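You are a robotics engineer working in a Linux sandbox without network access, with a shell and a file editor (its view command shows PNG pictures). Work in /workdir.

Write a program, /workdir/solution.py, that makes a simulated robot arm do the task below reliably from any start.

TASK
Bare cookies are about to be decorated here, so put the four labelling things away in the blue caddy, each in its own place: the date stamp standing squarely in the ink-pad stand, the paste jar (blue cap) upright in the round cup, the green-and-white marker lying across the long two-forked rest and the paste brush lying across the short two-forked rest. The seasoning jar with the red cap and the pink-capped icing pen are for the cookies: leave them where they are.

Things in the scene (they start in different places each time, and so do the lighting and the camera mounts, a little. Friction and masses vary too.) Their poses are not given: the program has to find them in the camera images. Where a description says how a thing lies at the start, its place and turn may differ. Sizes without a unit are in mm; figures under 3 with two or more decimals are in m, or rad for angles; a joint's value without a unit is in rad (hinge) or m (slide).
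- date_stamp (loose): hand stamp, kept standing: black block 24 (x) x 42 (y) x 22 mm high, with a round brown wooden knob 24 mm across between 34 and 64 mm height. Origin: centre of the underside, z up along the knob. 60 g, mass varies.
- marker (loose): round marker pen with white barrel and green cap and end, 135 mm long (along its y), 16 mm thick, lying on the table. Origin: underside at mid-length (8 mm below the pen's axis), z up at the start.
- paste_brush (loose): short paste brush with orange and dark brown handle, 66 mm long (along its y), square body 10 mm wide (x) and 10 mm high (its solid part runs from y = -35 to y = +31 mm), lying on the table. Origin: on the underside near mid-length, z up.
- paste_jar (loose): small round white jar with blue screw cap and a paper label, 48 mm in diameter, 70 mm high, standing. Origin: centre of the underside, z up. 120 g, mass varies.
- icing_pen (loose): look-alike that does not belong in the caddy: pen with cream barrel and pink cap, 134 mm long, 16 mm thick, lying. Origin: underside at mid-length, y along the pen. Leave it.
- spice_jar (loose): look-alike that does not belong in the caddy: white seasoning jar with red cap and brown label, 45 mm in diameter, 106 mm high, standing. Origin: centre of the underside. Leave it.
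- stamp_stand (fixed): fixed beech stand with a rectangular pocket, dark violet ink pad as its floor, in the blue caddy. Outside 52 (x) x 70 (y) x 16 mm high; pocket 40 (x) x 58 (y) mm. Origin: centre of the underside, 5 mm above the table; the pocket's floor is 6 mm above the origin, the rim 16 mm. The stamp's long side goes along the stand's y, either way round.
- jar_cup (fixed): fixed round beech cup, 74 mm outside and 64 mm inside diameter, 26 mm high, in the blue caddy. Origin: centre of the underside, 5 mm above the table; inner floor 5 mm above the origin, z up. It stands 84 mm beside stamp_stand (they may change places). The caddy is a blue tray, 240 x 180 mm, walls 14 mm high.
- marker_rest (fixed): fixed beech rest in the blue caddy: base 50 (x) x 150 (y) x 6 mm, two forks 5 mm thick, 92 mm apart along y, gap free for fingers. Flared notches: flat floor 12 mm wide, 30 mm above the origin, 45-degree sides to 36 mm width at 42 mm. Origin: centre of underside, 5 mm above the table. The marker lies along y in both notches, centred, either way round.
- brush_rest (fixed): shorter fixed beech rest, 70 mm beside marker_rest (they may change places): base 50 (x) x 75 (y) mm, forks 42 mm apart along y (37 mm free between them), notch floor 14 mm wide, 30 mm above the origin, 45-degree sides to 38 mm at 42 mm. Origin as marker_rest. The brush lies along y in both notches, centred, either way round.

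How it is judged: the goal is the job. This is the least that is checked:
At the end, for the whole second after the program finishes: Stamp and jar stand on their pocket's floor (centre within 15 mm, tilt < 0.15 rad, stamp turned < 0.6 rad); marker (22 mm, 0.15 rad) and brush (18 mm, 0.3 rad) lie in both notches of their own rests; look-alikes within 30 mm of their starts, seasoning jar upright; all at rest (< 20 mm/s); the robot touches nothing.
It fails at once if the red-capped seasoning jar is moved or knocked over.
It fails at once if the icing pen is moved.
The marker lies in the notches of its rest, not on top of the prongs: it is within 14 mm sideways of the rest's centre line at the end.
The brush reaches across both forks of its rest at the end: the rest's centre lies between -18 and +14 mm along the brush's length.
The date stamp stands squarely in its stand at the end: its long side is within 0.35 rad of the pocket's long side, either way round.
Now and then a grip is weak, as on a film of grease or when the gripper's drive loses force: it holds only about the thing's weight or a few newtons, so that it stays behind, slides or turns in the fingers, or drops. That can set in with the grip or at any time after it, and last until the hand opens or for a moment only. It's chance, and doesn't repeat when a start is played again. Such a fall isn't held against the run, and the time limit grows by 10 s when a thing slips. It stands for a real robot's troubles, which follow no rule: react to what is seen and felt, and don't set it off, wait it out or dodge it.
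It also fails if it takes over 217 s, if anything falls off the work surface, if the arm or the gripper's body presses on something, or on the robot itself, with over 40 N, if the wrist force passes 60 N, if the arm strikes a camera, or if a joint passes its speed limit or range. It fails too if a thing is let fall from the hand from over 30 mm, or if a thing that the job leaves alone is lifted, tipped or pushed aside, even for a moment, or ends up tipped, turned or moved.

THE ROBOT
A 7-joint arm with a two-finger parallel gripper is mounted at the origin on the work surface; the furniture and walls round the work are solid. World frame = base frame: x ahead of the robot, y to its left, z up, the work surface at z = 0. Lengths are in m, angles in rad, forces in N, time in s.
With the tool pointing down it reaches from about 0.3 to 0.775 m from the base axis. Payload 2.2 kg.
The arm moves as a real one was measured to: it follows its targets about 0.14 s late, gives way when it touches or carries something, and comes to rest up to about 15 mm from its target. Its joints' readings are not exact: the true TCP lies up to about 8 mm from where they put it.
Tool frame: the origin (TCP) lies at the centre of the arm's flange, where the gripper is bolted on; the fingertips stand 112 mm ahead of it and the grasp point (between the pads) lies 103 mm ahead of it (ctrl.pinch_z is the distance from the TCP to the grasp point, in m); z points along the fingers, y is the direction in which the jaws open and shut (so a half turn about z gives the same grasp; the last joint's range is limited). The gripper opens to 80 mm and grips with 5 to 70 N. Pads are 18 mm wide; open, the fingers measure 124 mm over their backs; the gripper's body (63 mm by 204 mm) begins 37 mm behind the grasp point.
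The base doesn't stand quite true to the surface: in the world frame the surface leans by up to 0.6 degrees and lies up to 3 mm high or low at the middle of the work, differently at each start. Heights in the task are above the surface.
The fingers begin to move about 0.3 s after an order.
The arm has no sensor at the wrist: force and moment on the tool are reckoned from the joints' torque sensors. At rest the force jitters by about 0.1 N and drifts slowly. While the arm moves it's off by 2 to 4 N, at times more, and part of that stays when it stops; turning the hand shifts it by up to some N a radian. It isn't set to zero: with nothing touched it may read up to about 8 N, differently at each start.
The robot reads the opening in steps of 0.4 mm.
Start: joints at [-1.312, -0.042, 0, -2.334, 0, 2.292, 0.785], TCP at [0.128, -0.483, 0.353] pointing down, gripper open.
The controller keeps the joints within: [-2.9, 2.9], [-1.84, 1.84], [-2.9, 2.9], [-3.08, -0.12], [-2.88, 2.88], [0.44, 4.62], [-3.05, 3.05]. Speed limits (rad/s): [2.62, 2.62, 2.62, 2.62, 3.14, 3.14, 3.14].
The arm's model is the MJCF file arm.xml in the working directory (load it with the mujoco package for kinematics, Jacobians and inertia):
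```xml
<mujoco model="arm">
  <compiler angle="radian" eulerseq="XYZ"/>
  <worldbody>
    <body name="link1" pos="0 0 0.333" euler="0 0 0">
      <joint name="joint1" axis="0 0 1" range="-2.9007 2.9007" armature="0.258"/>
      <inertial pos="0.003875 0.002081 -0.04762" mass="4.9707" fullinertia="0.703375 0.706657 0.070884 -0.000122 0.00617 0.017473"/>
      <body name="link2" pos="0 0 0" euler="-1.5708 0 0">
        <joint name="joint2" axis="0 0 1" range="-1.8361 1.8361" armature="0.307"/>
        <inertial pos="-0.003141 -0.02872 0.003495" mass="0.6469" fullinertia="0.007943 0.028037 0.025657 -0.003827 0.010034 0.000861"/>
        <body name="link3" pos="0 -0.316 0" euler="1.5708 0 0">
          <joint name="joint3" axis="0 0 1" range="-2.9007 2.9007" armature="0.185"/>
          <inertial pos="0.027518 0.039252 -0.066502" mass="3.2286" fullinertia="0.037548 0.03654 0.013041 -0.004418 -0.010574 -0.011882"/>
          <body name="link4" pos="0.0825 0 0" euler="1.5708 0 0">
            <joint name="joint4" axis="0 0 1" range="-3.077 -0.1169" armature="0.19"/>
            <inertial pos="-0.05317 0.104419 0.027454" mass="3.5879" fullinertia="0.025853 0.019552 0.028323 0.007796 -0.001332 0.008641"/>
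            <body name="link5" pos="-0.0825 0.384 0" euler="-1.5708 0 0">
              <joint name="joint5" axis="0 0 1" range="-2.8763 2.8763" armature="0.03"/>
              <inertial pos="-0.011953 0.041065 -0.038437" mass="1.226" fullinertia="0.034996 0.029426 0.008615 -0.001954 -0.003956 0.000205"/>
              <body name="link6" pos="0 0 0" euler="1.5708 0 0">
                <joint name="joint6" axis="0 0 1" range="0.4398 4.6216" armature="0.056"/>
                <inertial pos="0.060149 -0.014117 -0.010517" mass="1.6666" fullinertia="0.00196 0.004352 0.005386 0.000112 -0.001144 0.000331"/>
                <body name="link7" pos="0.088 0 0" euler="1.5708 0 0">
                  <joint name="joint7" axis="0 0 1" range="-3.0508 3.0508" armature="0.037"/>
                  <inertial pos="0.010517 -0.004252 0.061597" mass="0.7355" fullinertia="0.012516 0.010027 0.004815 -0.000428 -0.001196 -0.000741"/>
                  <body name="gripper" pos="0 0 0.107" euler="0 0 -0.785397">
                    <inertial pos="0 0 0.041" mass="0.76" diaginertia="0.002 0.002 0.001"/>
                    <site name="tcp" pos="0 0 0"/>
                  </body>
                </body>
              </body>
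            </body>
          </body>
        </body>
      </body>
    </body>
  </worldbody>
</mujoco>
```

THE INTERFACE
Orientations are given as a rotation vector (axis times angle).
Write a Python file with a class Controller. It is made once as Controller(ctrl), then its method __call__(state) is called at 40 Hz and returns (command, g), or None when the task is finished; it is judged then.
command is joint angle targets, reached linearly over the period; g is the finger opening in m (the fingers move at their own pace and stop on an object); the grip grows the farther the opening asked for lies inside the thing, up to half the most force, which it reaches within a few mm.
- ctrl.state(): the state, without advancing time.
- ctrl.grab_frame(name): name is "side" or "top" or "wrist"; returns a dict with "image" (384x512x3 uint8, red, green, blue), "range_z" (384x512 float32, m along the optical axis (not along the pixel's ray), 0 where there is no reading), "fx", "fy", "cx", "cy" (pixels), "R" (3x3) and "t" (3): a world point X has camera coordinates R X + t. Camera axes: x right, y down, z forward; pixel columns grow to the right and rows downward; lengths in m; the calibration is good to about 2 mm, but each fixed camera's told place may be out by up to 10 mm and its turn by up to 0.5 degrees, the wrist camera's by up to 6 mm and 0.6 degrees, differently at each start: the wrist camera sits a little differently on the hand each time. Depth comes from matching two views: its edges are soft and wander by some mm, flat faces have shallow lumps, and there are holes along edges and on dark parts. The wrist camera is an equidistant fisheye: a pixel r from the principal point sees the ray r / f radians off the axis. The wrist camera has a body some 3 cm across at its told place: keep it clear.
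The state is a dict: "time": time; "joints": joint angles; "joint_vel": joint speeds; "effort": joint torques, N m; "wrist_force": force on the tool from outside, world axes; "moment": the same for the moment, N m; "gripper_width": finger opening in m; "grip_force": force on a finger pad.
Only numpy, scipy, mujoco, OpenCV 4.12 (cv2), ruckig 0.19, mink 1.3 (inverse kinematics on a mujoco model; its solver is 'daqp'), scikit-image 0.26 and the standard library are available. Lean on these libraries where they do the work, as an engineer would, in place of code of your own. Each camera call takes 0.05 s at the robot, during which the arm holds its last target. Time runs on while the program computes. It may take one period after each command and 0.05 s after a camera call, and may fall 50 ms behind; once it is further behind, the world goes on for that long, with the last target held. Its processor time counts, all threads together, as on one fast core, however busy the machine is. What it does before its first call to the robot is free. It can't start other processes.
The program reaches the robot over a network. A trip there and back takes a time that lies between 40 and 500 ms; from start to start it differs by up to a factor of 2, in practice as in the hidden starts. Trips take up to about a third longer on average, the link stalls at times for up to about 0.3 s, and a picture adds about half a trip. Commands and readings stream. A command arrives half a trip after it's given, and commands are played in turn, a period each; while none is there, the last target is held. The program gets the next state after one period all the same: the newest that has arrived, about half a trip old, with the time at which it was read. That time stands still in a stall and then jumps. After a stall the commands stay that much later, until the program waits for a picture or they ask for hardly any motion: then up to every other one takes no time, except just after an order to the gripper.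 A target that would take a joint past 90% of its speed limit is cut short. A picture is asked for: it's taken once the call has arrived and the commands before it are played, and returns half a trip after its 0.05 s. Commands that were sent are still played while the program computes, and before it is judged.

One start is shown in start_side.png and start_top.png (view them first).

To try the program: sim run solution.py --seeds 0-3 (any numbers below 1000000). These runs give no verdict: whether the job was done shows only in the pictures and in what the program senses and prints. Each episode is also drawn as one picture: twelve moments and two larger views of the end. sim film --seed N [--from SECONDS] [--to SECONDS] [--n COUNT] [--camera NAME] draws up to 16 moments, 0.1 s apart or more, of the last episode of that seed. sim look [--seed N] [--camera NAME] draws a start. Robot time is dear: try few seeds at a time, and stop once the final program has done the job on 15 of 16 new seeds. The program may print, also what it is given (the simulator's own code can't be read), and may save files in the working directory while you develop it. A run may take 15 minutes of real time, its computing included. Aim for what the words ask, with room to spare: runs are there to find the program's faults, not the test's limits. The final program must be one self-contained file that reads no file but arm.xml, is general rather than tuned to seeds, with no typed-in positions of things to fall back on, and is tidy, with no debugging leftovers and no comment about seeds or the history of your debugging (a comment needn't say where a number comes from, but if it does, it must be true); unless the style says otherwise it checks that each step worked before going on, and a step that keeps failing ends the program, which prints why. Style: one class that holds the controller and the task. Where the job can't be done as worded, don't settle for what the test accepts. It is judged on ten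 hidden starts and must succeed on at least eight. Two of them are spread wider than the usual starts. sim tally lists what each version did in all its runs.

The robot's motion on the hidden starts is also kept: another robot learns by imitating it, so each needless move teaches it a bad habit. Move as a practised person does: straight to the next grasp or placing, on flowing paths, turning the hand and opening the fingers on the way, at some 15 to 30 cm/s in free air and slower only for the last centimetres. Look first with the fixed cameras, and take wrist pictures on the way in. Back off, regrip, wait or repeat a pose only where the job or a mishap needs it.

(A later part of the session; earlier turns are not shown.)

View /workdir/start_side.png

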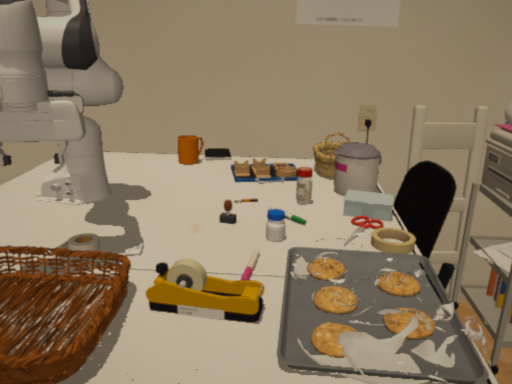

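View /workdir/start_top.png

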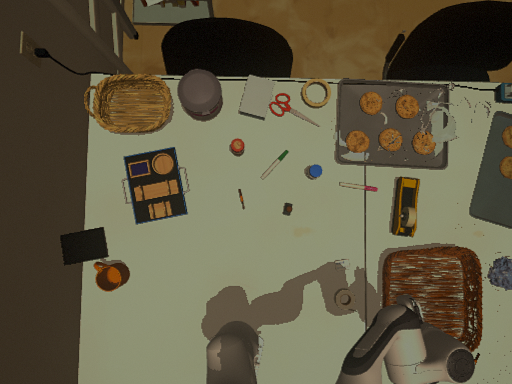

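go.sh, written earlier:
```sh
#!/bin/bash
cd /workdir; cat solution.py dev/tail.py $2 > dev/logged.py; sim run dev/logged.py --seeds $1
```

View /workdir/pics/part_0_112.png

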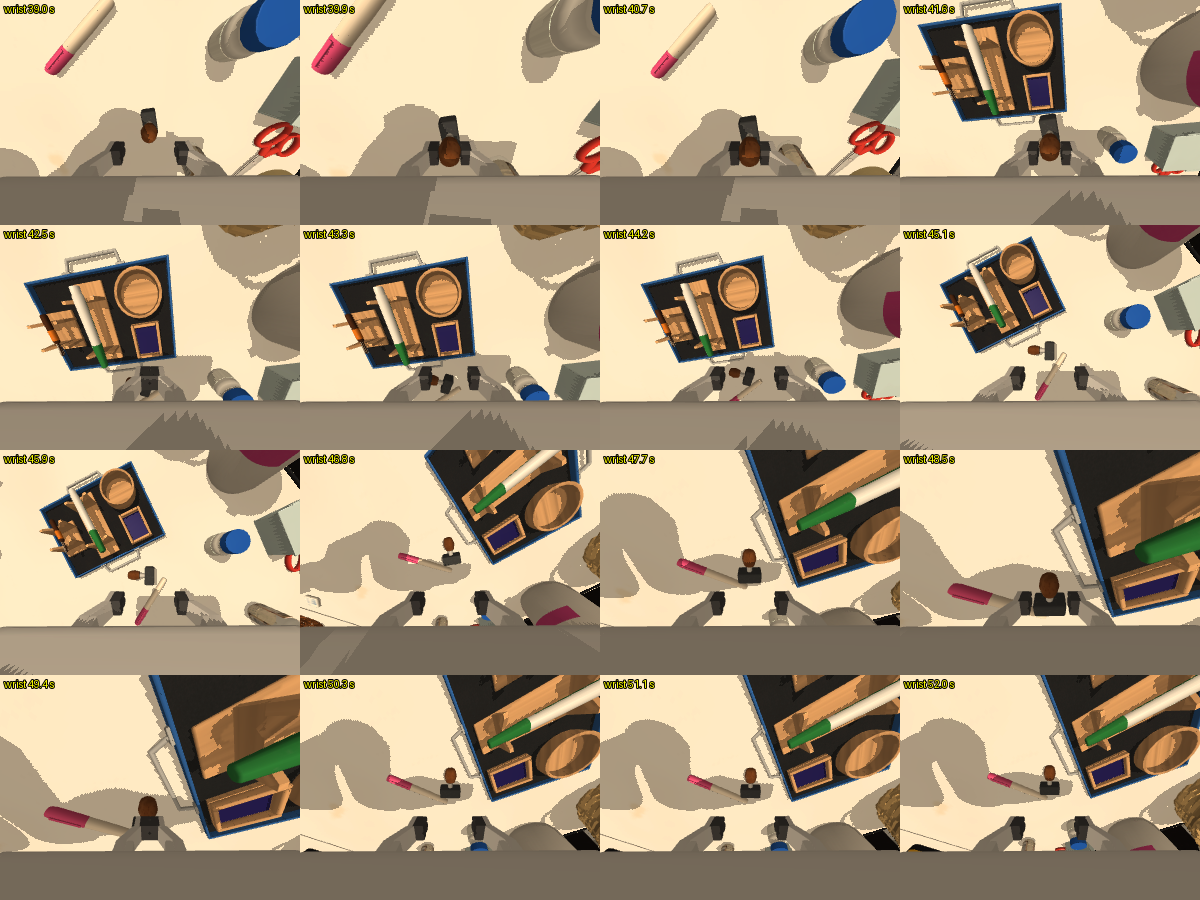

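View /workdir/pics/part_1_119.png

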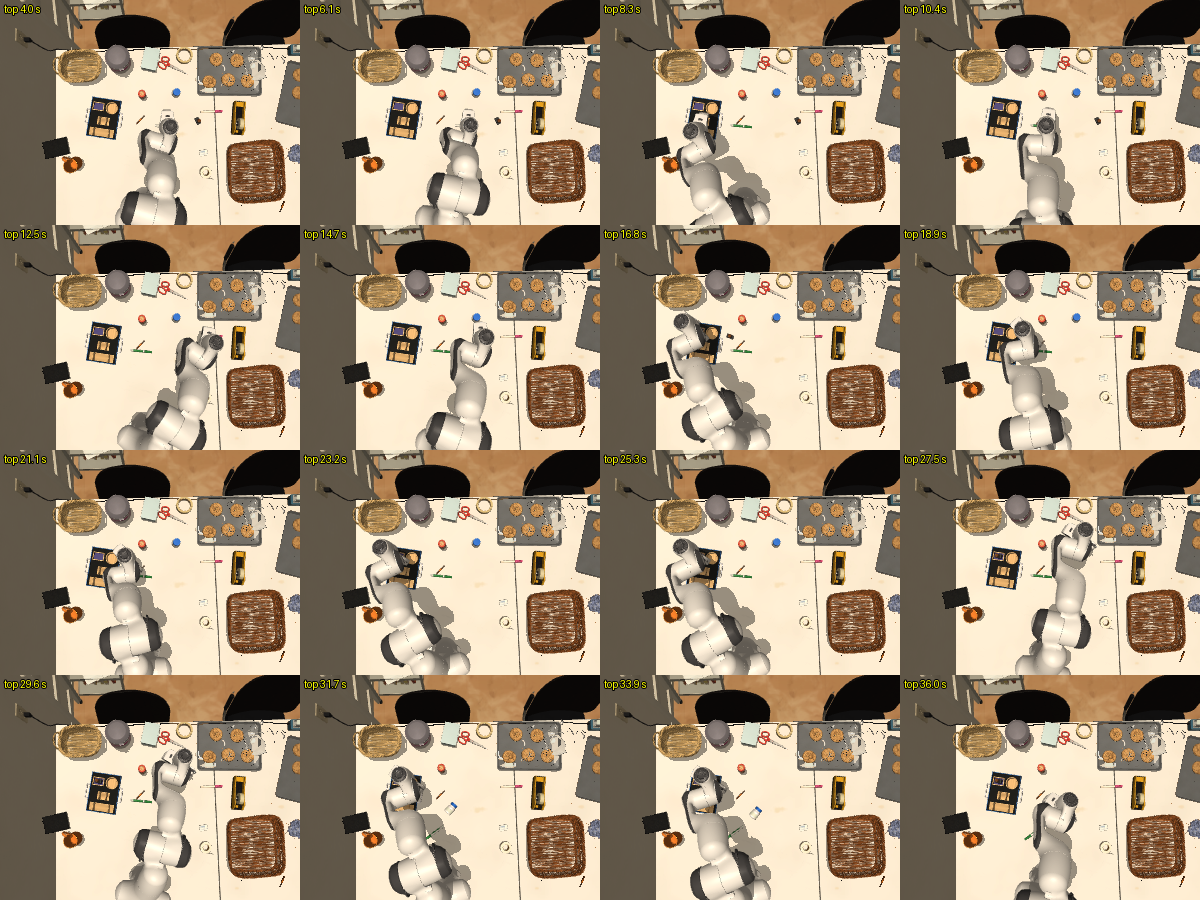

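```bash
cd /workdir && export OMP_NUM_THREADS=1 OPENBLAS_NUM_THREADS=1 && cp solution.py dev/v7.py && cat dev/ed.py && python - <<'E'
import sys; sys.path.insert(0,'dev')
from ed import Ed
e=Ed()
e('''        guesses = [pose, (pose[0], pose[1] @ turn(np.pi))] if thing.name == "brush" else [pose]
''','''        guesses = [pose]
        if thing.name == "brush" or (thing.name == "stamp" and pose[1][2, 2] < 0.8):    # both ends look alike
            end_for_end = pose[1] @ turn(0, np.pi)
            guesses.append((pose[0] + (pose[1] - end_for_end) @ thing.anchor, end_for_end))
''')
e("top - np.array([0, 0.007, 0.014])","top - np.array([0, 0.007, 0.014, 0.021])")
e("< 0.55 * np.sum(gaps < 0.005)","< 0.7 * np.sum(gaps < 0.005)")
E
python dev/t8.py
```

```text
class Ed:
    def __init__(s,p='/workdir/solution.py'): s.p=p; s.s=open(p).read()
    def __call__(s,a,b):
        assert s.s.count(a)==1,(s.s.count(a),a); s.s=s.s.replace(a,b); open(s.p,'w').write(s.s)
    def between(s,a,z,b):
        i=s.s.index(a); j=s.s.index(z,i); s.s=s.s[:i]+b+s.s[j:]; open(s.p,'w').write(s.s)
fbbd5d 39.6 None
fbbd5d 50 True [0.4941 0.3894 0.0477] [-0.2211  0.8093 -0.5442] 0.48
fbbd5d 55.3 True [0.4838 0.3647 0.0553] [-0.0212  0.4275  0.9038] 0.06
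fbbd5d 81.8 True [0.4841 0.3645 0.0552] [0.0367 0.4243 0.9048] 0.06
c175d0 43.2 None
c175d0 45.2 True [0.5334 0.0542 0.0126] [-0.7577  0.6521 -0.025 ] 0.46
c175d0 52.1 True [0.5368 0.0555 0.0125] [-0.7623  0.6469 -0.0217] 0.44
```

View /workdir/pics/a.png

```bash
cd /workdir && export OMP_NUM_THREADS=1 OPENBLAS_NUM_THREADS=1 && python dev/regress.py
```

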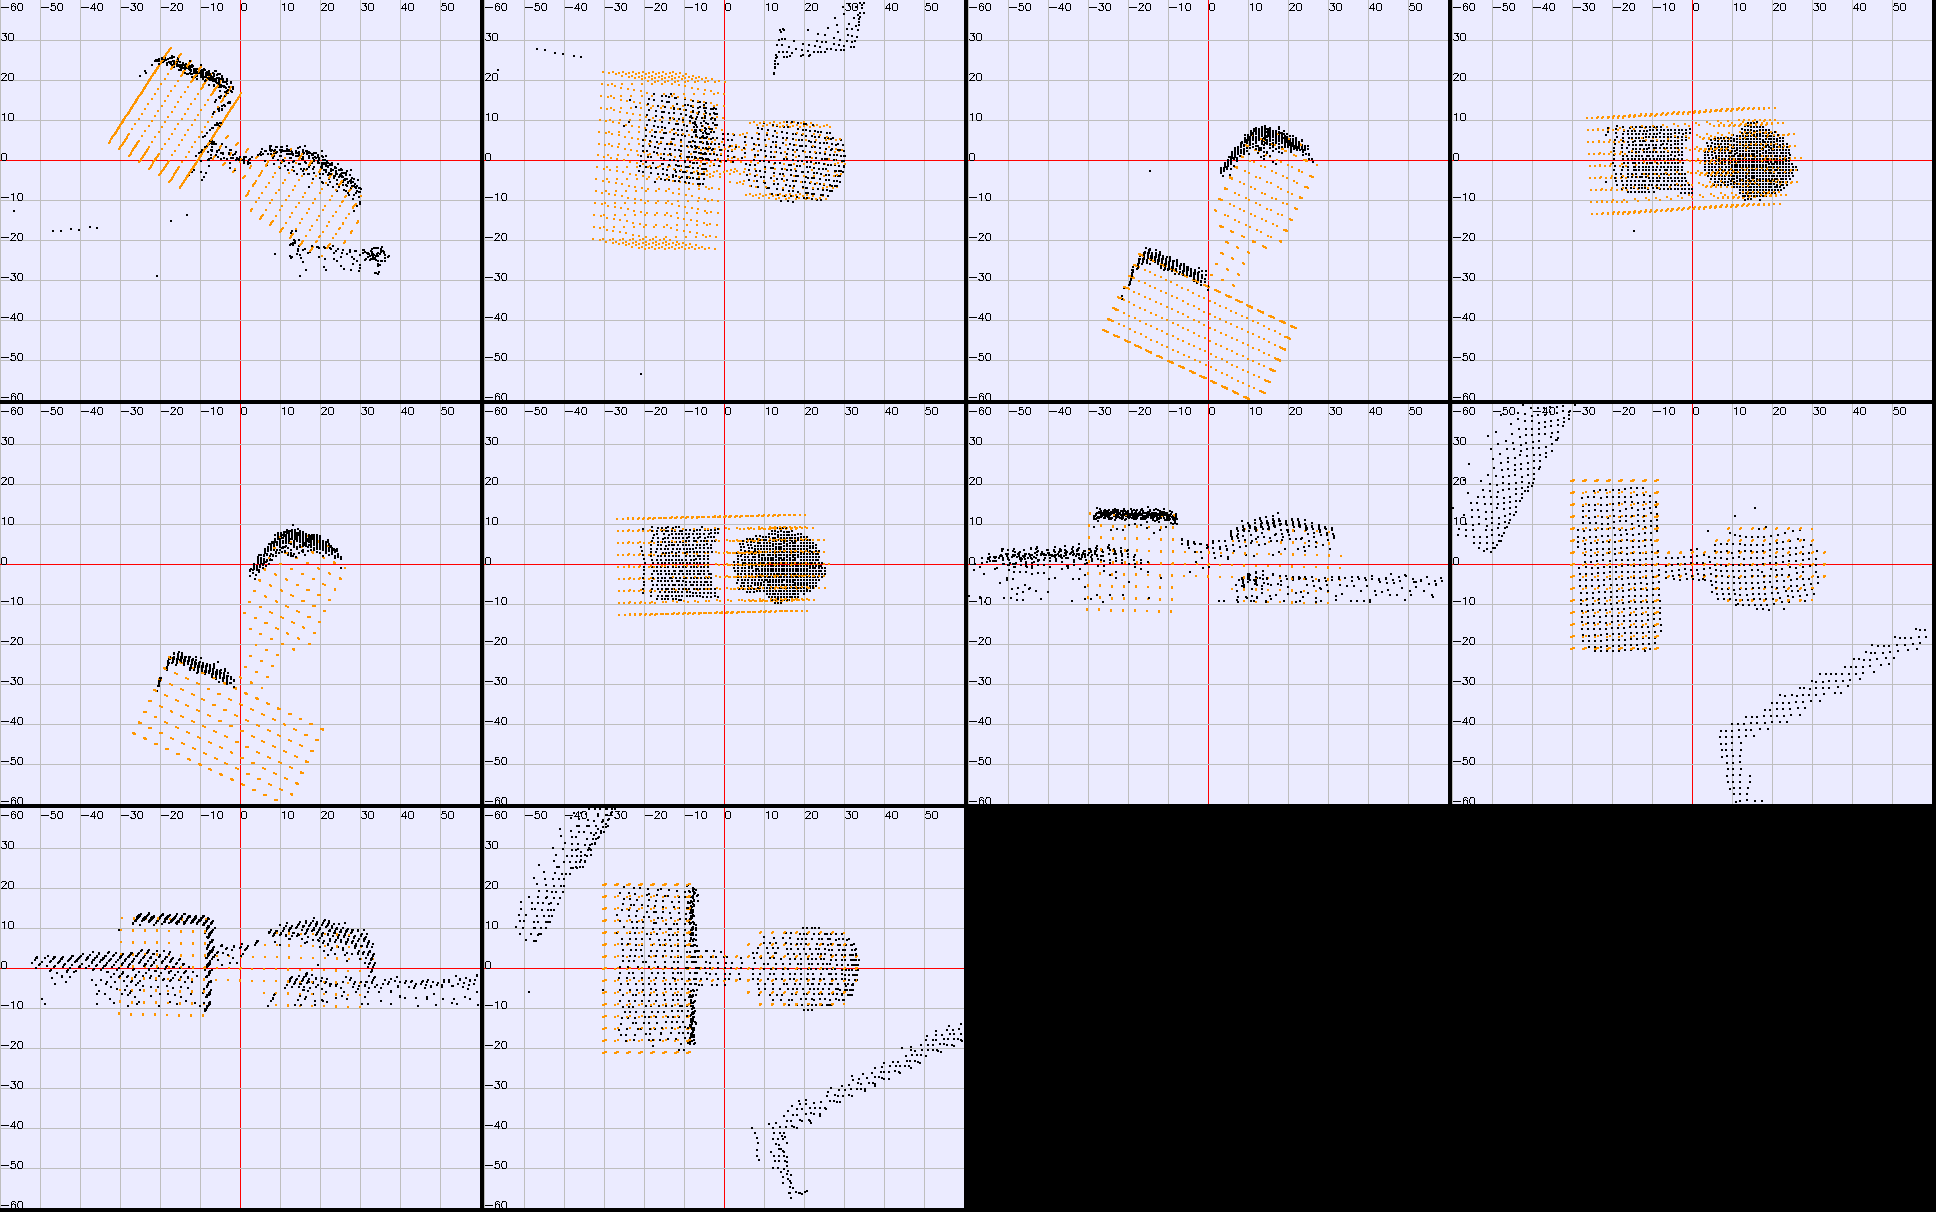

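```text
c175d0 9.3 hand marker False 0.00
c175d0 26.1 hand brush False 0.00
c175d0 42.3 hand stamp False 0.00
fb24be 60.5 hand brush False 0.00
fbbd5d 8.2 hand brush False 0.00
fbbd5d 24.6 hand marker False 0.00
fbbd5d 38.8 hand stamp False 0.00
fbbd5d 55.3 caddy False 0.00
fbbd5d 55.9 caddy False 0.00
fbbd5d 56.4 caddy False 0.00
fbbd5d 68.2 caddy False 0.00
fbbd5d 68.8 caddy False 0.00
fbbd5d 69.2 caddy False 0.00
caddy        54 share [0.   0.96 0.96] n [   0.  2261.4 4419.5] t 0.07
hand brush   13 share [0.   0.27 0.94] n [  0.   50.4 485. ] t 0.03
hand jar     9 share [0.9  0.91 0.91] n [3380.  3537.8 3664. ] t 0.06
hand marker  13 share [0.   0.98 0.98] n [   0. 1585. 2236.] t 0.04
hand stamp   19 share [0.   0.97 0.98] n [  0.  889.4 936. ] t 0.04
look brush   9 share [0.92 0.93 0.94] n [165.  165.6 201. ] t 0.05
look jar     7 share [0.93 0.94 0.94] n [1608.  1630.8 1685. ] t 0.05
look marker  10 share [0.93 0.95 0.96] n [ 536.  1128.6 1194.5] t 0.04
look stamp   10 share [0.98 0.98 0.98] n [584.  597.2 658. ] t 0.05
seat brush   10 share [0.92 0.93 0.96] n [275.  389.2 582.5] t 0.04
seat jar     9 share [0.9  0.91 0.92] n [3455. 3504. 3721.] t 0.06
seat marker  11 share [0.97 0.98 0.99] n [1314. 2191. 2316.] t 0.05
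seat stamp   9 share [0.97 0.98 0.99] n [1048. 1737. 1846.] t 0.05
```

```bash
cd /workdir && export OMP_NUM_THREADS=1 OPENBLAS_NUM_THREADS=1 && python - <<'E'
import sys; sys.path.insert(0,'dev')
from ed import Ed
e=Ed()
e.between('''        guesses = [pose]
        if thing.name == "brush" or''','''        fits = [self.align_surface''','''        # Seen from one side, the brush or a toppled stamp looks much the same when turned about.
        flips = (0, np.pi) if thing.name == "brush" or (thing.name == "stamp" and pose[1][2, 2] < 0.8) else (0,)
        rolls = (0, np.pi / 2) if thing.name == "stamp" and thing.disturbed else (0,)
        frames = [pose[1] @ turn(roll, flip) for roll, flip in product(rolls, flips)]
        guesses = [(pose[0] + (pose[1] - frame) @ thing.anchor, frame) for frame in frames]
''')
e('''            if not (self.see_caddy(view) and self.see_in_hand(thing, view)):
''','''            caddy_known = self.see_caddy(view) or abs(self.pose[4]) > 0.5    # a tilted hand may look past it
            if not (caddy_known and self.see_in_hand(thing, view)):
''')
E
python dev/t8.py; cat dev/plan.py
```

View /workdir/pics/a.png

```text
fbbd5d 39.6 None
fbbd5d 50 True [0.488  0.3824 0.0384] [-0.0953  0.9332 -0.3464] 0.72
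fbbd5d 55.3 True [0.4838 0.3647 0.0553] [-0.0212  0.4275  0.9038] 0.10
fbbd5d 81.8 True [0.4841 0.3645 0.0552] [0.0367 0.4243 0.9048] 0.08
c175d0 43.2 None
c175d0 45.2 True [0.5334 0.0542 0.0126] [-0.7577  0.6521 -0.025 ] 0.46
c175d0 52.1 True [0.5369 0.0557 0.0125] [-0.7643  0.6445 -0.022 ] 0.47
from off import *
names={l.split()[1]:l.split()[0] for l in open('data/seeds.txt') if len(l.split())==2}
ims=[]
for p in sorted(glob.glob('data/cap*'),key=lambda p:names.get(p[9:15],'z')):
    d=pickle.load(open(p,'rb')); c=S.Controller(Fake(d)); c.state=d['state']; m0=c.match; sc=[]
    def m(body,*a):
        r=m0(body,*a); x='%.2f'%r[0]
        if body.name!='caddy' and r[1] is not None: x+='/%.2f'%m0(body,c.subset(a[0],np.linalg.norm(a[0].points-r[1][0],axis=1)>.08),*a[1:])[0]
        sc.append(x); return r
    c.match=m; nm=names.get(p[9:15],p[5:])
    try: c.survey()
    except RuntimeError as e: print(nm,e,sc); continue
    im=draw(c,d['top']); cv2.putText(im,nm,(5,480),0,1,(0,0,255),2); ims.append(cv2.resize(im,None,fx=.57,fy=.57,interpolation=cv2.INTER_AREA))
    out=[];tm=0
    while len(c.put_away)<4:
        t0=time.process_time(); t,pl=c.choose_next(); tm=max(tm,time.process_time()-t0); h=S.hand_frame(pl.pose); t.in_hand=c.hold_of(t,t.pose,h)
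        pp=c.plan_placing(t,t.in_hand,pl.width,c.obstacles([t]),pl.pose[3]); h=S.hand_frame(pp.pose)
        out.append(f'{t.name[:2]} r{pl.clearance*1000:3.0f}/{pp.clearance*1000:3.0f} p{np.degrees(pl.pose[4]):3.0f} m{(pl.opening-pl.width)*500:2.0f} s{t.in_hand[0][0]*1000*(t.axis==0):3.0f}')
        t.pose=(S.to_world(t.in_hand[0],h),h[1]@t.in_hand[1]); c.put_away.append(t); c.pose=pp.pose; c.recent=[c.solve(pp.pose,c.solve(pp.pose,c.solve(pp.pose,c.recent[0])))]*2
    print(nm[:6].ljust(6),' '.join(sc),'|',' | '.join(out),'%.2f'%tm)
ims=ims[:32]; cv2.imwrite('pics/a.png',np.vstack([np.hstack(ims[i:i+4]) for i in range(0,len(ims)//4*4,4)]))
```

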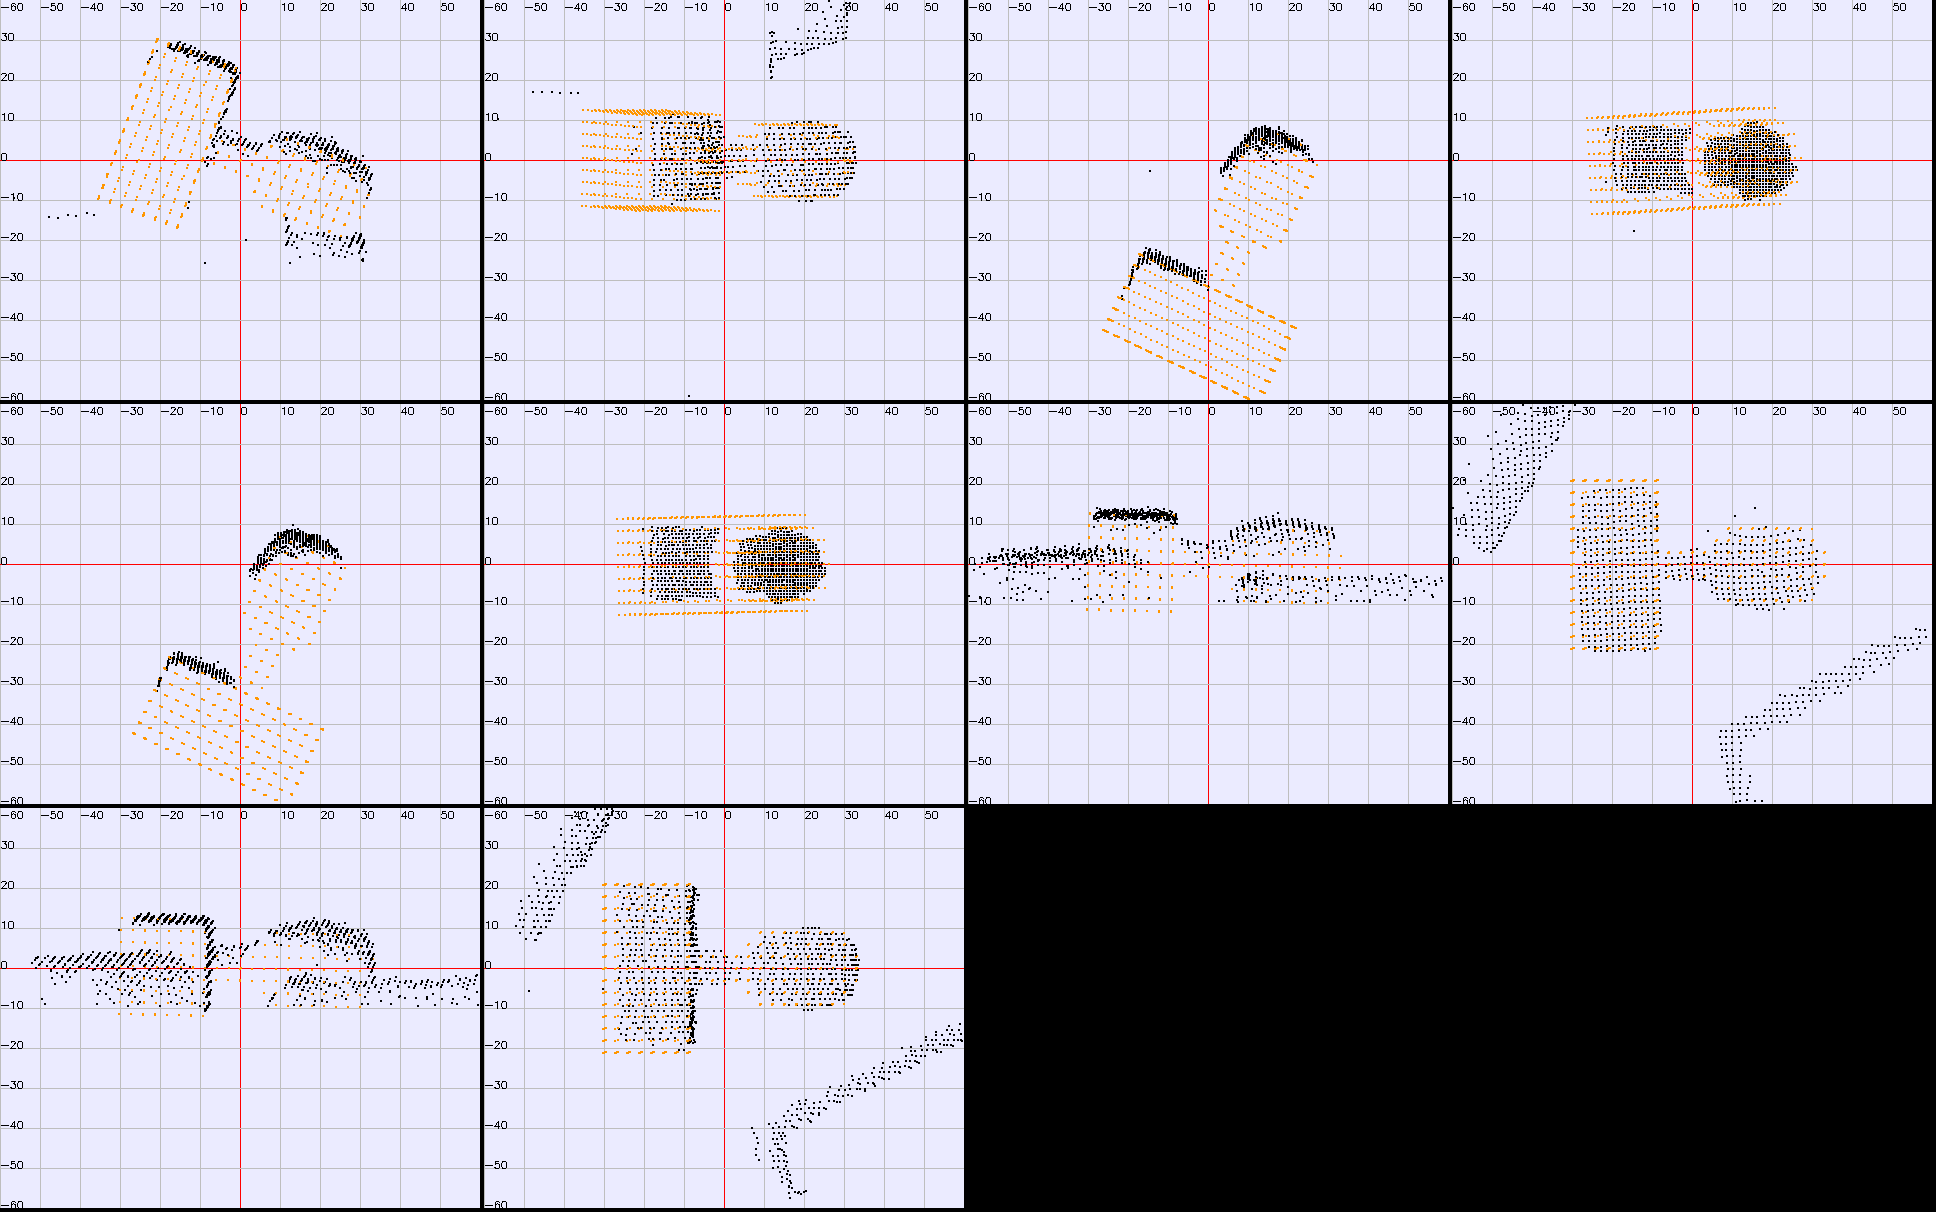

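```bash
cd /workdir && export OMP_NUM_THREADS=1 OPENBLAS_NUM_THREADS=1 && python dev/plan.py
```

```bash
cd /workdir && export OMP_NUM_THREADS=1 OPENBLAS_NUM_THREADS=1 && (cat dev/fault.py; echo "FAULTS={'stamp':[(.12,.3,.006)],'jar':[(.12,.3,.006)]}") > dev/f1.py; dev/go.sh 111 dev/f1.py
```

```text
100:   0.75 0.89 0.79/0.00 1.11/0.00 0.56/0.08 1.13/0.00 | ma r 23/ 16 p  0 m12 s  0 | br r 33/ 10 p  0 m12 s  0 | st r 75/ 38 p  0 m16 s  0 | ja r 45/ 19 p  0 m16 s  0 0.13
101:   0.95 0.72 0.90/0.00 1.02/0.00 0.77/0.04 1.34/0.00 | br r 29/ 10 p  0 m12 s  0 | st r 90/ 21 p  0 m16 s  0 | ja r100/ 18 p  0 m16 s  0 | ma r 40/ 18 p  0 m12 s  0 0.21
102:   0.71 0.91 0.86/0.00 1.12/0.06 0.73/0.00 1.06/0.00 | ma r 17/ 16 p  0 m12 s  0 | br r 33/ 10 p  0 m12 s  0 | st r100/ 18 p  0 m16 s  0 | ja r 92/ 22 p  0 m16 s  0 0.02
103:   1.06 0.76 0.83/0.00 1.06/0.00 0.67/0.10 1.20/0.00 | br r 50/ 10 p  0 m12 s  0 | ma r 26/  4 p  0 m12 s 62 | st r 13/ 56 p  0 m16 s  0 | ja r 85/ 11 p  0 m16 s  0 0.33
104:   1.07 0.73 0.82/0.00 1.03/0.00 0.63/0.00 1.28/0.00 | ma r 49/ 15 p  0 m12 s  0 | br r 13/  9 p-15 m12 s -2 | st r 60/100 p  0 m16 s -0 | ja r 68/ 18 p  0 m16 s -0 0.08
105:   1.08 0.74 0.93/0.00 1.02/0.00 0.76/0.05 1.32/0.00 | br r 38/ 10 p  0 m12 s  0 | ma r 22/ 15 p  0 m12 s -0 | st r 45/ 11 p  0 m16 s  0 | ja r 44/ 10 p  0 m16 s  0 0.02
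106:   0.79 1.09 0.84/0.00 1.03/0.00 0.50/0.32 1.36/0.00 | br r 12/  9 p  0 m 7 s  0 | ma r 38/ 15 p  0 m12 s  0 | ja r 48/ 12 p  0 m16 s -0 | st r 48/ 20 p  0 m16 s -0 0.07
107:   0.92 0.71 0.81/0.00 1.07/0.11 0.68/0.01 1.21/0.00 | ma r 25/ 18 p  0 m12 s  0 | br r 34/ 10 p  0 m12 s  0 | st r100/ 53 p  0 m16 s  0 | ja r 78/ 14 p  0 m16 s  0 0.03
108:   0.75 1.08 0.75/0.00 1.11/0.00 0.63/0.04 1.30/0.00 | ma r 14/ 13 p  0 m12 s-12 | st r 21/ 16 p  0 m16 s  0 | ja r100/ 19 p  0 m16 s -0 | br r 44/ 10 p  0 m12 s  0 0.11
109:   1.10 0.75 0.87/0.00 1.08/0.00 0.69/0.21 1.38/0.00 | br r 45/ 10 p  0 m12 s  0 | st r100/100 p  0 m16 s  0 | ma r100/ 11 p  0 m12 s  0 | ja r 77/ 12 p  0 m16 s  0 0.18
110:   0.72 0.96 0.84/0.00 1.15/0.00 0.71/0.11 1.24/0.00 | br r 30/ 10 p  0 m12 s  0 | st r100/ 31 p  0 m16 s  0 | ja r100/ 19 p  0 m16 s  0 | ma r 69/ 16 p  0 m12 s  0 0.19
111:   0.76 1.07 0.91/0.00 1.15/0.00 0.59/0.19 1.35/0.00 | br r 60/ 10 p  0 m12 s  0 | ma r 28/ 15 p  0 m12 s  0 | st r 22/100 p  0 m16 s  0 | ja r 38/ 14 p  0 m16 s -0 0.05
112:   1.06 0.80 0.80/0.00 1.01/0.00 0.56/0.06 1.37/0.00 | ma r 49/ 15 p  0 m12 s  0 | br r 75/ 10 p  0 m12 s  0 | st r 21/ 83 p  0 m16 s  0 | ja r 24/ 12 p  0 m16 s  0 0.09
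113:   0.74 1.02 0.82/0.00 1.08/0.00 0.59/0.16 1.21/0.00 | ma r 17/ 15 p  0 m12 s  0 | br r 83/ 10 p  0 m12 s  0 | st r 66/ 50 p  0 m16 s  0 | ja r 15/ 13 p  0 m16 s -0 0.04
114:   1.05 0.70 0.85/0.00 1.04/0.22 0.63/0.03 0.94/0.00 | ma r 13/ 15 p  0 m12 s  0 | st r100/ 63 p  0 m16 s  0 | ja r 74/ 13 p  0 m16 s  0 | br r 16/ 10 p  0 m12 s  0 0.11
115:   0.98 0.68 0.79/0.00 0.93/0.00 0.62/0.00 1.47/0.00 | br r 32/ 10 p  0 m12 s  0 | st r100/ 42 p  0 m16 s  0 | ja r100/ 43 p  0 m16 s  0 | ma r 87/ 18 p  0 m12 s  0 0.04
116:   0.88 0.67 0.75/0.00 1.07/0.00 0.73/0.00 1.32/0.00 | br r 34/ 10 p  0 m12 s  0 | ma r 25/ 18 p  0 m12 s -0 | st r100/ 11 p  0 m16 s  0 | ja r 89/  9 p  0 m16 s  0 0.03
117:   1.10 0.75 0.72/0.00 1.11/0.00 0.64/0.09 1.40/0.00 | br r 25/ 10 p  0 m12 s  0 | ma r 25/ 15 p  0 m12 s  0 | st r 14/ 30 p  0 m16 s -0 | ja r 15/ 22 p  0 m16 s  0 0.03
118:   0.74 0.94 0.86/0.00 0.91/0.00 0.64/0.10 1.24/0.00 | ma r 53/ 16 p  0 m12 s  0 | br r 87/ 10 p  0 m12 s  0 | st r 82/ 62 p  0 m16 s  0 | ja r 22/ 13 p  0 m16 s  0 0.04
119:   0.70 0.93 0.84/0.00 1.00/0.00 0.73/0.00 1.37/0.00 | ma r 82/ 16 p  0 m12 s  0 | br r 46/ 10 p  0 m12 s  0 | st r100/ 56 p  0 m16 s  0 | ja r 88/ 17 p  0 m16 s  0 0.06
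120:   0.91 0.67 0.71/0.00 1.00/0.00 0.60/0.02 1.28/0.00 | br r 21/ 10 p  0 m12 s -0 | ma r 35/ 18 p  0 m12 s  0 | st r 87/ 67 p  0 m16 s  0 | ja r 38/ 43 p  0 m16 s  0 0.04
121:   0.74 1.02 0.67/0.00 0.96/0.00 0.77/0.00 1.25/0.00 | st r 41/ 29 p  0 m16 s  0 | ma r 67/ 11 p  0 m12 s -0 | ja r 96/ 12 p  0 m16 s -0 | br r 41/  9 p  0 m 7 s  0 0.28
122:   1.02 0.71 0.99/0.00 1.05/0.00 0.65/0.04 1.16/0.00 | br r 14/ 10 p  0 m 9 s -0 | ma r100/ 15 p  0 m12 s  0 | ja r 44/ 12 p  0 m16 s  0 | st r 13/ 18 p  0 m16 s  0 0.19
123:   0.98 0.73 0.83/0.00 1.14/0.00 0.65/0.19 1.24/0.00 | ma r 39/ 18 p  0 m12 s  0 | br r 69/ 10 p  0 m12 s  0 | st r 17/100 p  0 m16 s  0 | ja r100/ 41 p  0 m16 s  0 0.12
124:   1.05 0.72 0.94/0.00 1.13/0.09 0.59/0.11 1.13/0.00 | br r 11/ 10 p  0 m12 s  0 | ma r 26/ 15 p  0 m12 s  0 | st r 80/ 45 p  0 m16 s  0 | ja r 34/ 13 p  0 m16 s  0 0.08
125:   0.90 0.65 0.78/0.00 1.10/0.00 0.66/0.05 1.21/0.00 | br r 22/ 10 p  0 m12 s  0 | ma r 18/ 18 p  0 m12 s  0 | st r 61/100 p  0 m16 s  0 | ja r 39/ 46 p  0 m16 s  0 0.07
126:   0.77 1.09 0.86/0.00 1.07/0.00 0.72/0.16 1.24/0.00 | ma r 37/ 15 p  0 m12 s  0 | st r100/ 36 p  0 m16 s  0 | ja r 36/ 13 p  0 m16 s  0 | br r 24/ 10 p  0 m12 s  0 0.12
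127:   0.65 0.90 0.91/0.00 1.03/0.00 0.73/0.04 1.37/0.00 | ma r 76/ 16 p  0 m12 s  0 | br r 26/ 10 p  0 m12 s  0 | st r100/100 p  0 m16 s  0 | ja r 96/ 14 p  0 m16 s  0 0.04
128:   1.04 0.73 0.88/0.00 0.97/0.00 0.69/0.18 1.24/0.00 | ma r 36/ 15 p  0 m12 s  0 | st r100/ 34 p  0 m16 s  0 | ja r 98/  8 p  0 m16 s  0 | br r 46/ 10 p  0 m12 s  0 0.09
129:   1.04 0.76 0.81/0.00 1.04/0.00 0.68/0.14 1.25/0.00 | ma r 72/ 15 p  0 m12 s  0 | st r 17/ 62 p  0 m16 s  0 | br r 18/ 10 p  0 m12 s -0 | ja r 56/ 12 p  0 m16 s  0 0.08
130:   1.05 0.76 1.04/0.00 0.99/0.30 0.70/0.04 1.30/0.00 | ma r 84/ 15 p  0 m12 s  0 | br r 36/ 10 p  0 m12 s -0 | st r 51/ 56 p  0 m16 s  0 | ja r 51/ 17 p  0 m16 s  0 0.10
131:   0.95 0.70 0.75/0.00 1.02/0.21 0.75/0.00 1.21/0.00 | br r 36/ 10 p  0 m12 s  0 | ma r 31/ 18 p  0 m12 s  0 | st r 64/ 89 p  0 m16 s  0 | ja r 72/ 16 p  0 m16 s  0 0.10
cap1_9 1.07 0.73 0.92/0.00 1.07/0.20 0.68/0.08 1.30/0.00 | br r 34/  5 p  0 m12 s  0 | ma r 57/ 15 p  0 m12 s  0 | st r 39/100 p  0 m16 s  0 | ja r 93/ 27 p  0 m16 s  0 0.14
cap_a9 0.96 0.70 0.84/0.00 1.19/0.00 0.71/0.01 1.29/0.00 | br r 12/ 10 p  0 m 9 s  0 | ma r 20/ 18 p  0 m12 s  0 | ja r 74/ 36 p  0 m16 s  0 | st r 28/ 18 p  0 m16 s -0 0.09
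cap_1f 0.73 1.01 0.78/0.00 0.94/0.00 0.69/0.03 1.21/0.00 | ma r 39/ 15 p  0 m12 s  0 | br r100/ 10 p  0 m12 s  0 | st r 17/ 17 p  0 m16 s -0 | ja r 73/ 11 p  0 m16 s  0 0.03
cap_2c 0.72 1.00 0.81/0.00 1.19/0.00 0.69/0.19 1.36/0.00 | br r 30/ 10 p  0 m12 s  0 | ma r 32/ 16 p  0 m12 s -0 | st r 51/ 43 p  0 m16 s  0 | ja r 83/ 18 p  0 m16 s  0 0.06
cap_ad 1.09 0.77 0.76/0.00 1.06/0.00 0.67/0.00 1.34/0.00 | ma r 49/ 15 p  0 m12 s  0 | st r 83/100 p  0 m16 s  0 | ja r 17/ 12 p  0 m16 s  0 | br r 27/  9 p  0 m 7 s  0 0.29
cap0_9 0.92 0.69 0.82/0.00 0.95/0.00 0.66/0.00 1.31/0.00 | ma r 48/ 18 p  0 m12 s  0 | br r 57/ 10 p  0 m12 s  0 | ja r 21/ 52 p  0 m16 s  0 | st r 72/ 14 p  0 m16 s  0 0.06
cap_98 1.06 0.76 0.86/0.00 1.16/0.00 0.67/0.05 1.04/0.00 | br r 26/ 10 p  0 m12 s  0 | st r100/100 p  0 m16 s  0 | ja r 55/ 14 p  0 m16 s  0 | ma r 33/  9 p  0 m12 s 24 0.19
```

```text
seed 111: ran (38.38 s, 4.67 s of it while the program computed)
  peaks (forces smoothed over 0.04 s; joint_speed as a share of its limit): {'wrist_N': 2.51, 'joint_speed': 0.54}
  printed:
      3.4 s     grasp brush [ 384.5 -355.2   10.3] y/p [10.2  0. ] dyaw 1 room 58 open 34
      4.9 s     grip w 9.2 F 35 track [1.9 1.  0.6] dF 1.1
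      8.5 s     in hand [-2.8 -0.   6.5] change [-0.7 -0.   0.1] rot [ 0.  -0.6  0. ]
      8.5 s     place brush y/p [95.9  0. ] dyaw 2 room 8
     10.4 s     seat brush [ 0.1 -0.2 -0.7] ypr [89.9  0.8  0. ] track [ 0.3 -0.3  0.9] dF 1.5
     10.4 s  the brush is in its place
     13.1 s     grasp marker [455.7 -64.1  10.3] y/p [84.3  0. ] dyaw 4 room 22 open 40
     14.6 s     grip w 15.0 F 35 track [1.2 0.1 0.7] dF 0.8
     17.1 s     in hand [-2.7 -0.   3.1] change [-2.5  0.   0.1] rot [ 0.  -0.9  0. ]
     17.1 s     place marker y/p [95.8  0. ] dyaw -0 room 14
     18.9 s     seat marker [ 0.2 -0.7 -0.7] ypr [89.9  0.7  0. ] track [ 0.5 -0.7  0.5] dF 0.7
     18.9 s  the marker is in its place
     21.6 s     grasp stamp [533.3  -6.3  48.8] y/p [95.8  0. ] dyaw 0 room 19 open 56
     23.1 s     grip w 22.0 F 20 track [ 0.6 -0.1  0.3] dF 0.3
     24.5 s     INJECT stamp at [502.5 251.4 135.3]
     25.6 s  the stamp slipped from the fingers
     28.6 s     seat stamp [-2.8 10.4 27.3] ypr [-94.7  70.2 178.4] track [-0.1 -1.3 -0.6] dF 0.3
     28.6 s     grasp stamp [477.6 426.9  21.9] y/p [92.9 30. ] dyaw 12 room 1 open 38
     28.6 s  no room for the hand at the stamp
     29.2 s     seat stamp [-3.8 10.7 27.2] ypr [ -89.8   70.2 -175.8] track [-0.1 -1.2 -0.6] dF 0.4
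     30.6 s     seat stamp [-1.5 10.9 27.2] ypr [-92.7  70.4 178.9] track [ 0.3 -1.5 -0.6] dF 1.1
     30.6 s     grasp stamp [477.2 427.6  21.7] y/p [94.3 30. ] dyaw 3 room 1 open 56
     30.6 s  no room for the hand at the stamp
     31.2 s     seat stamp [-2.3 11.2 27. ] ypr [-94.7  70.3 177.9] track [ 0.3 -1.5 -0.6] dF 1.2
     32.4 s     seat stamp [-1.9 11.  27.1] ypr [-94.5  70.1 177.7] track [ 0.6 -1.  -0.8] dF 0.8
     32.4 s     grasp stamp [477.3 427.5  21.5] y/p [93.6 30. ] dyaw 0 room 2 open 46
     32.4 s  no room for the hand at the stamp
     33.0 s     seat stamp [-3.2 11.1 27.1] ypr [ -88.3   70.2 -175.2] track [ 0.6 -1.1 -0.7] dF 0.8
     34.1 s     seat stamp [-2.7 11.1 27. ] ypr [ -89.6   70.2 -176.8] track [ 0.1 -1.1 -0.8] dF 0.5
     34.1 s     grasp stamp [477.2 427.6  21.6] y/p [92.7 15. ] dyaw 0 room 0 open 56
     34.1 s  no room for the hand at the stamp
     34.8 s     seat stamp [-1.5 10.9 27.2] ypr [-93.   70.2 178.8] track [ 0.1 -1.1 -0.8] dF 0.5
     35.9 s     seat stamp [-2.2 10.9 27.1] ypr [-94.8  70.3 177.5] track [ 0.5 -1.2 -0.5] dF 0.4
     35.9 s     grasp stamp [477.2 427.5  21.7] y/p [93.6 30. ] dyaw -0 room 1 open 56
     35.9 s  no room for the hand at the stamp
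     36.4 s     seat stamp [-2.  11.  27.2] ypr [-93.9  70.3 178.3] track [ 0.4 -1.2 -0.4] dF 0.4
    Stopped: the stamp is not in its place after 6 attempts.
    log fbbd5d mount [-2.3  1.1 -1.9]
seed 111 drawn, picture: /workdir/pics/film_53_111.png
1 run
```

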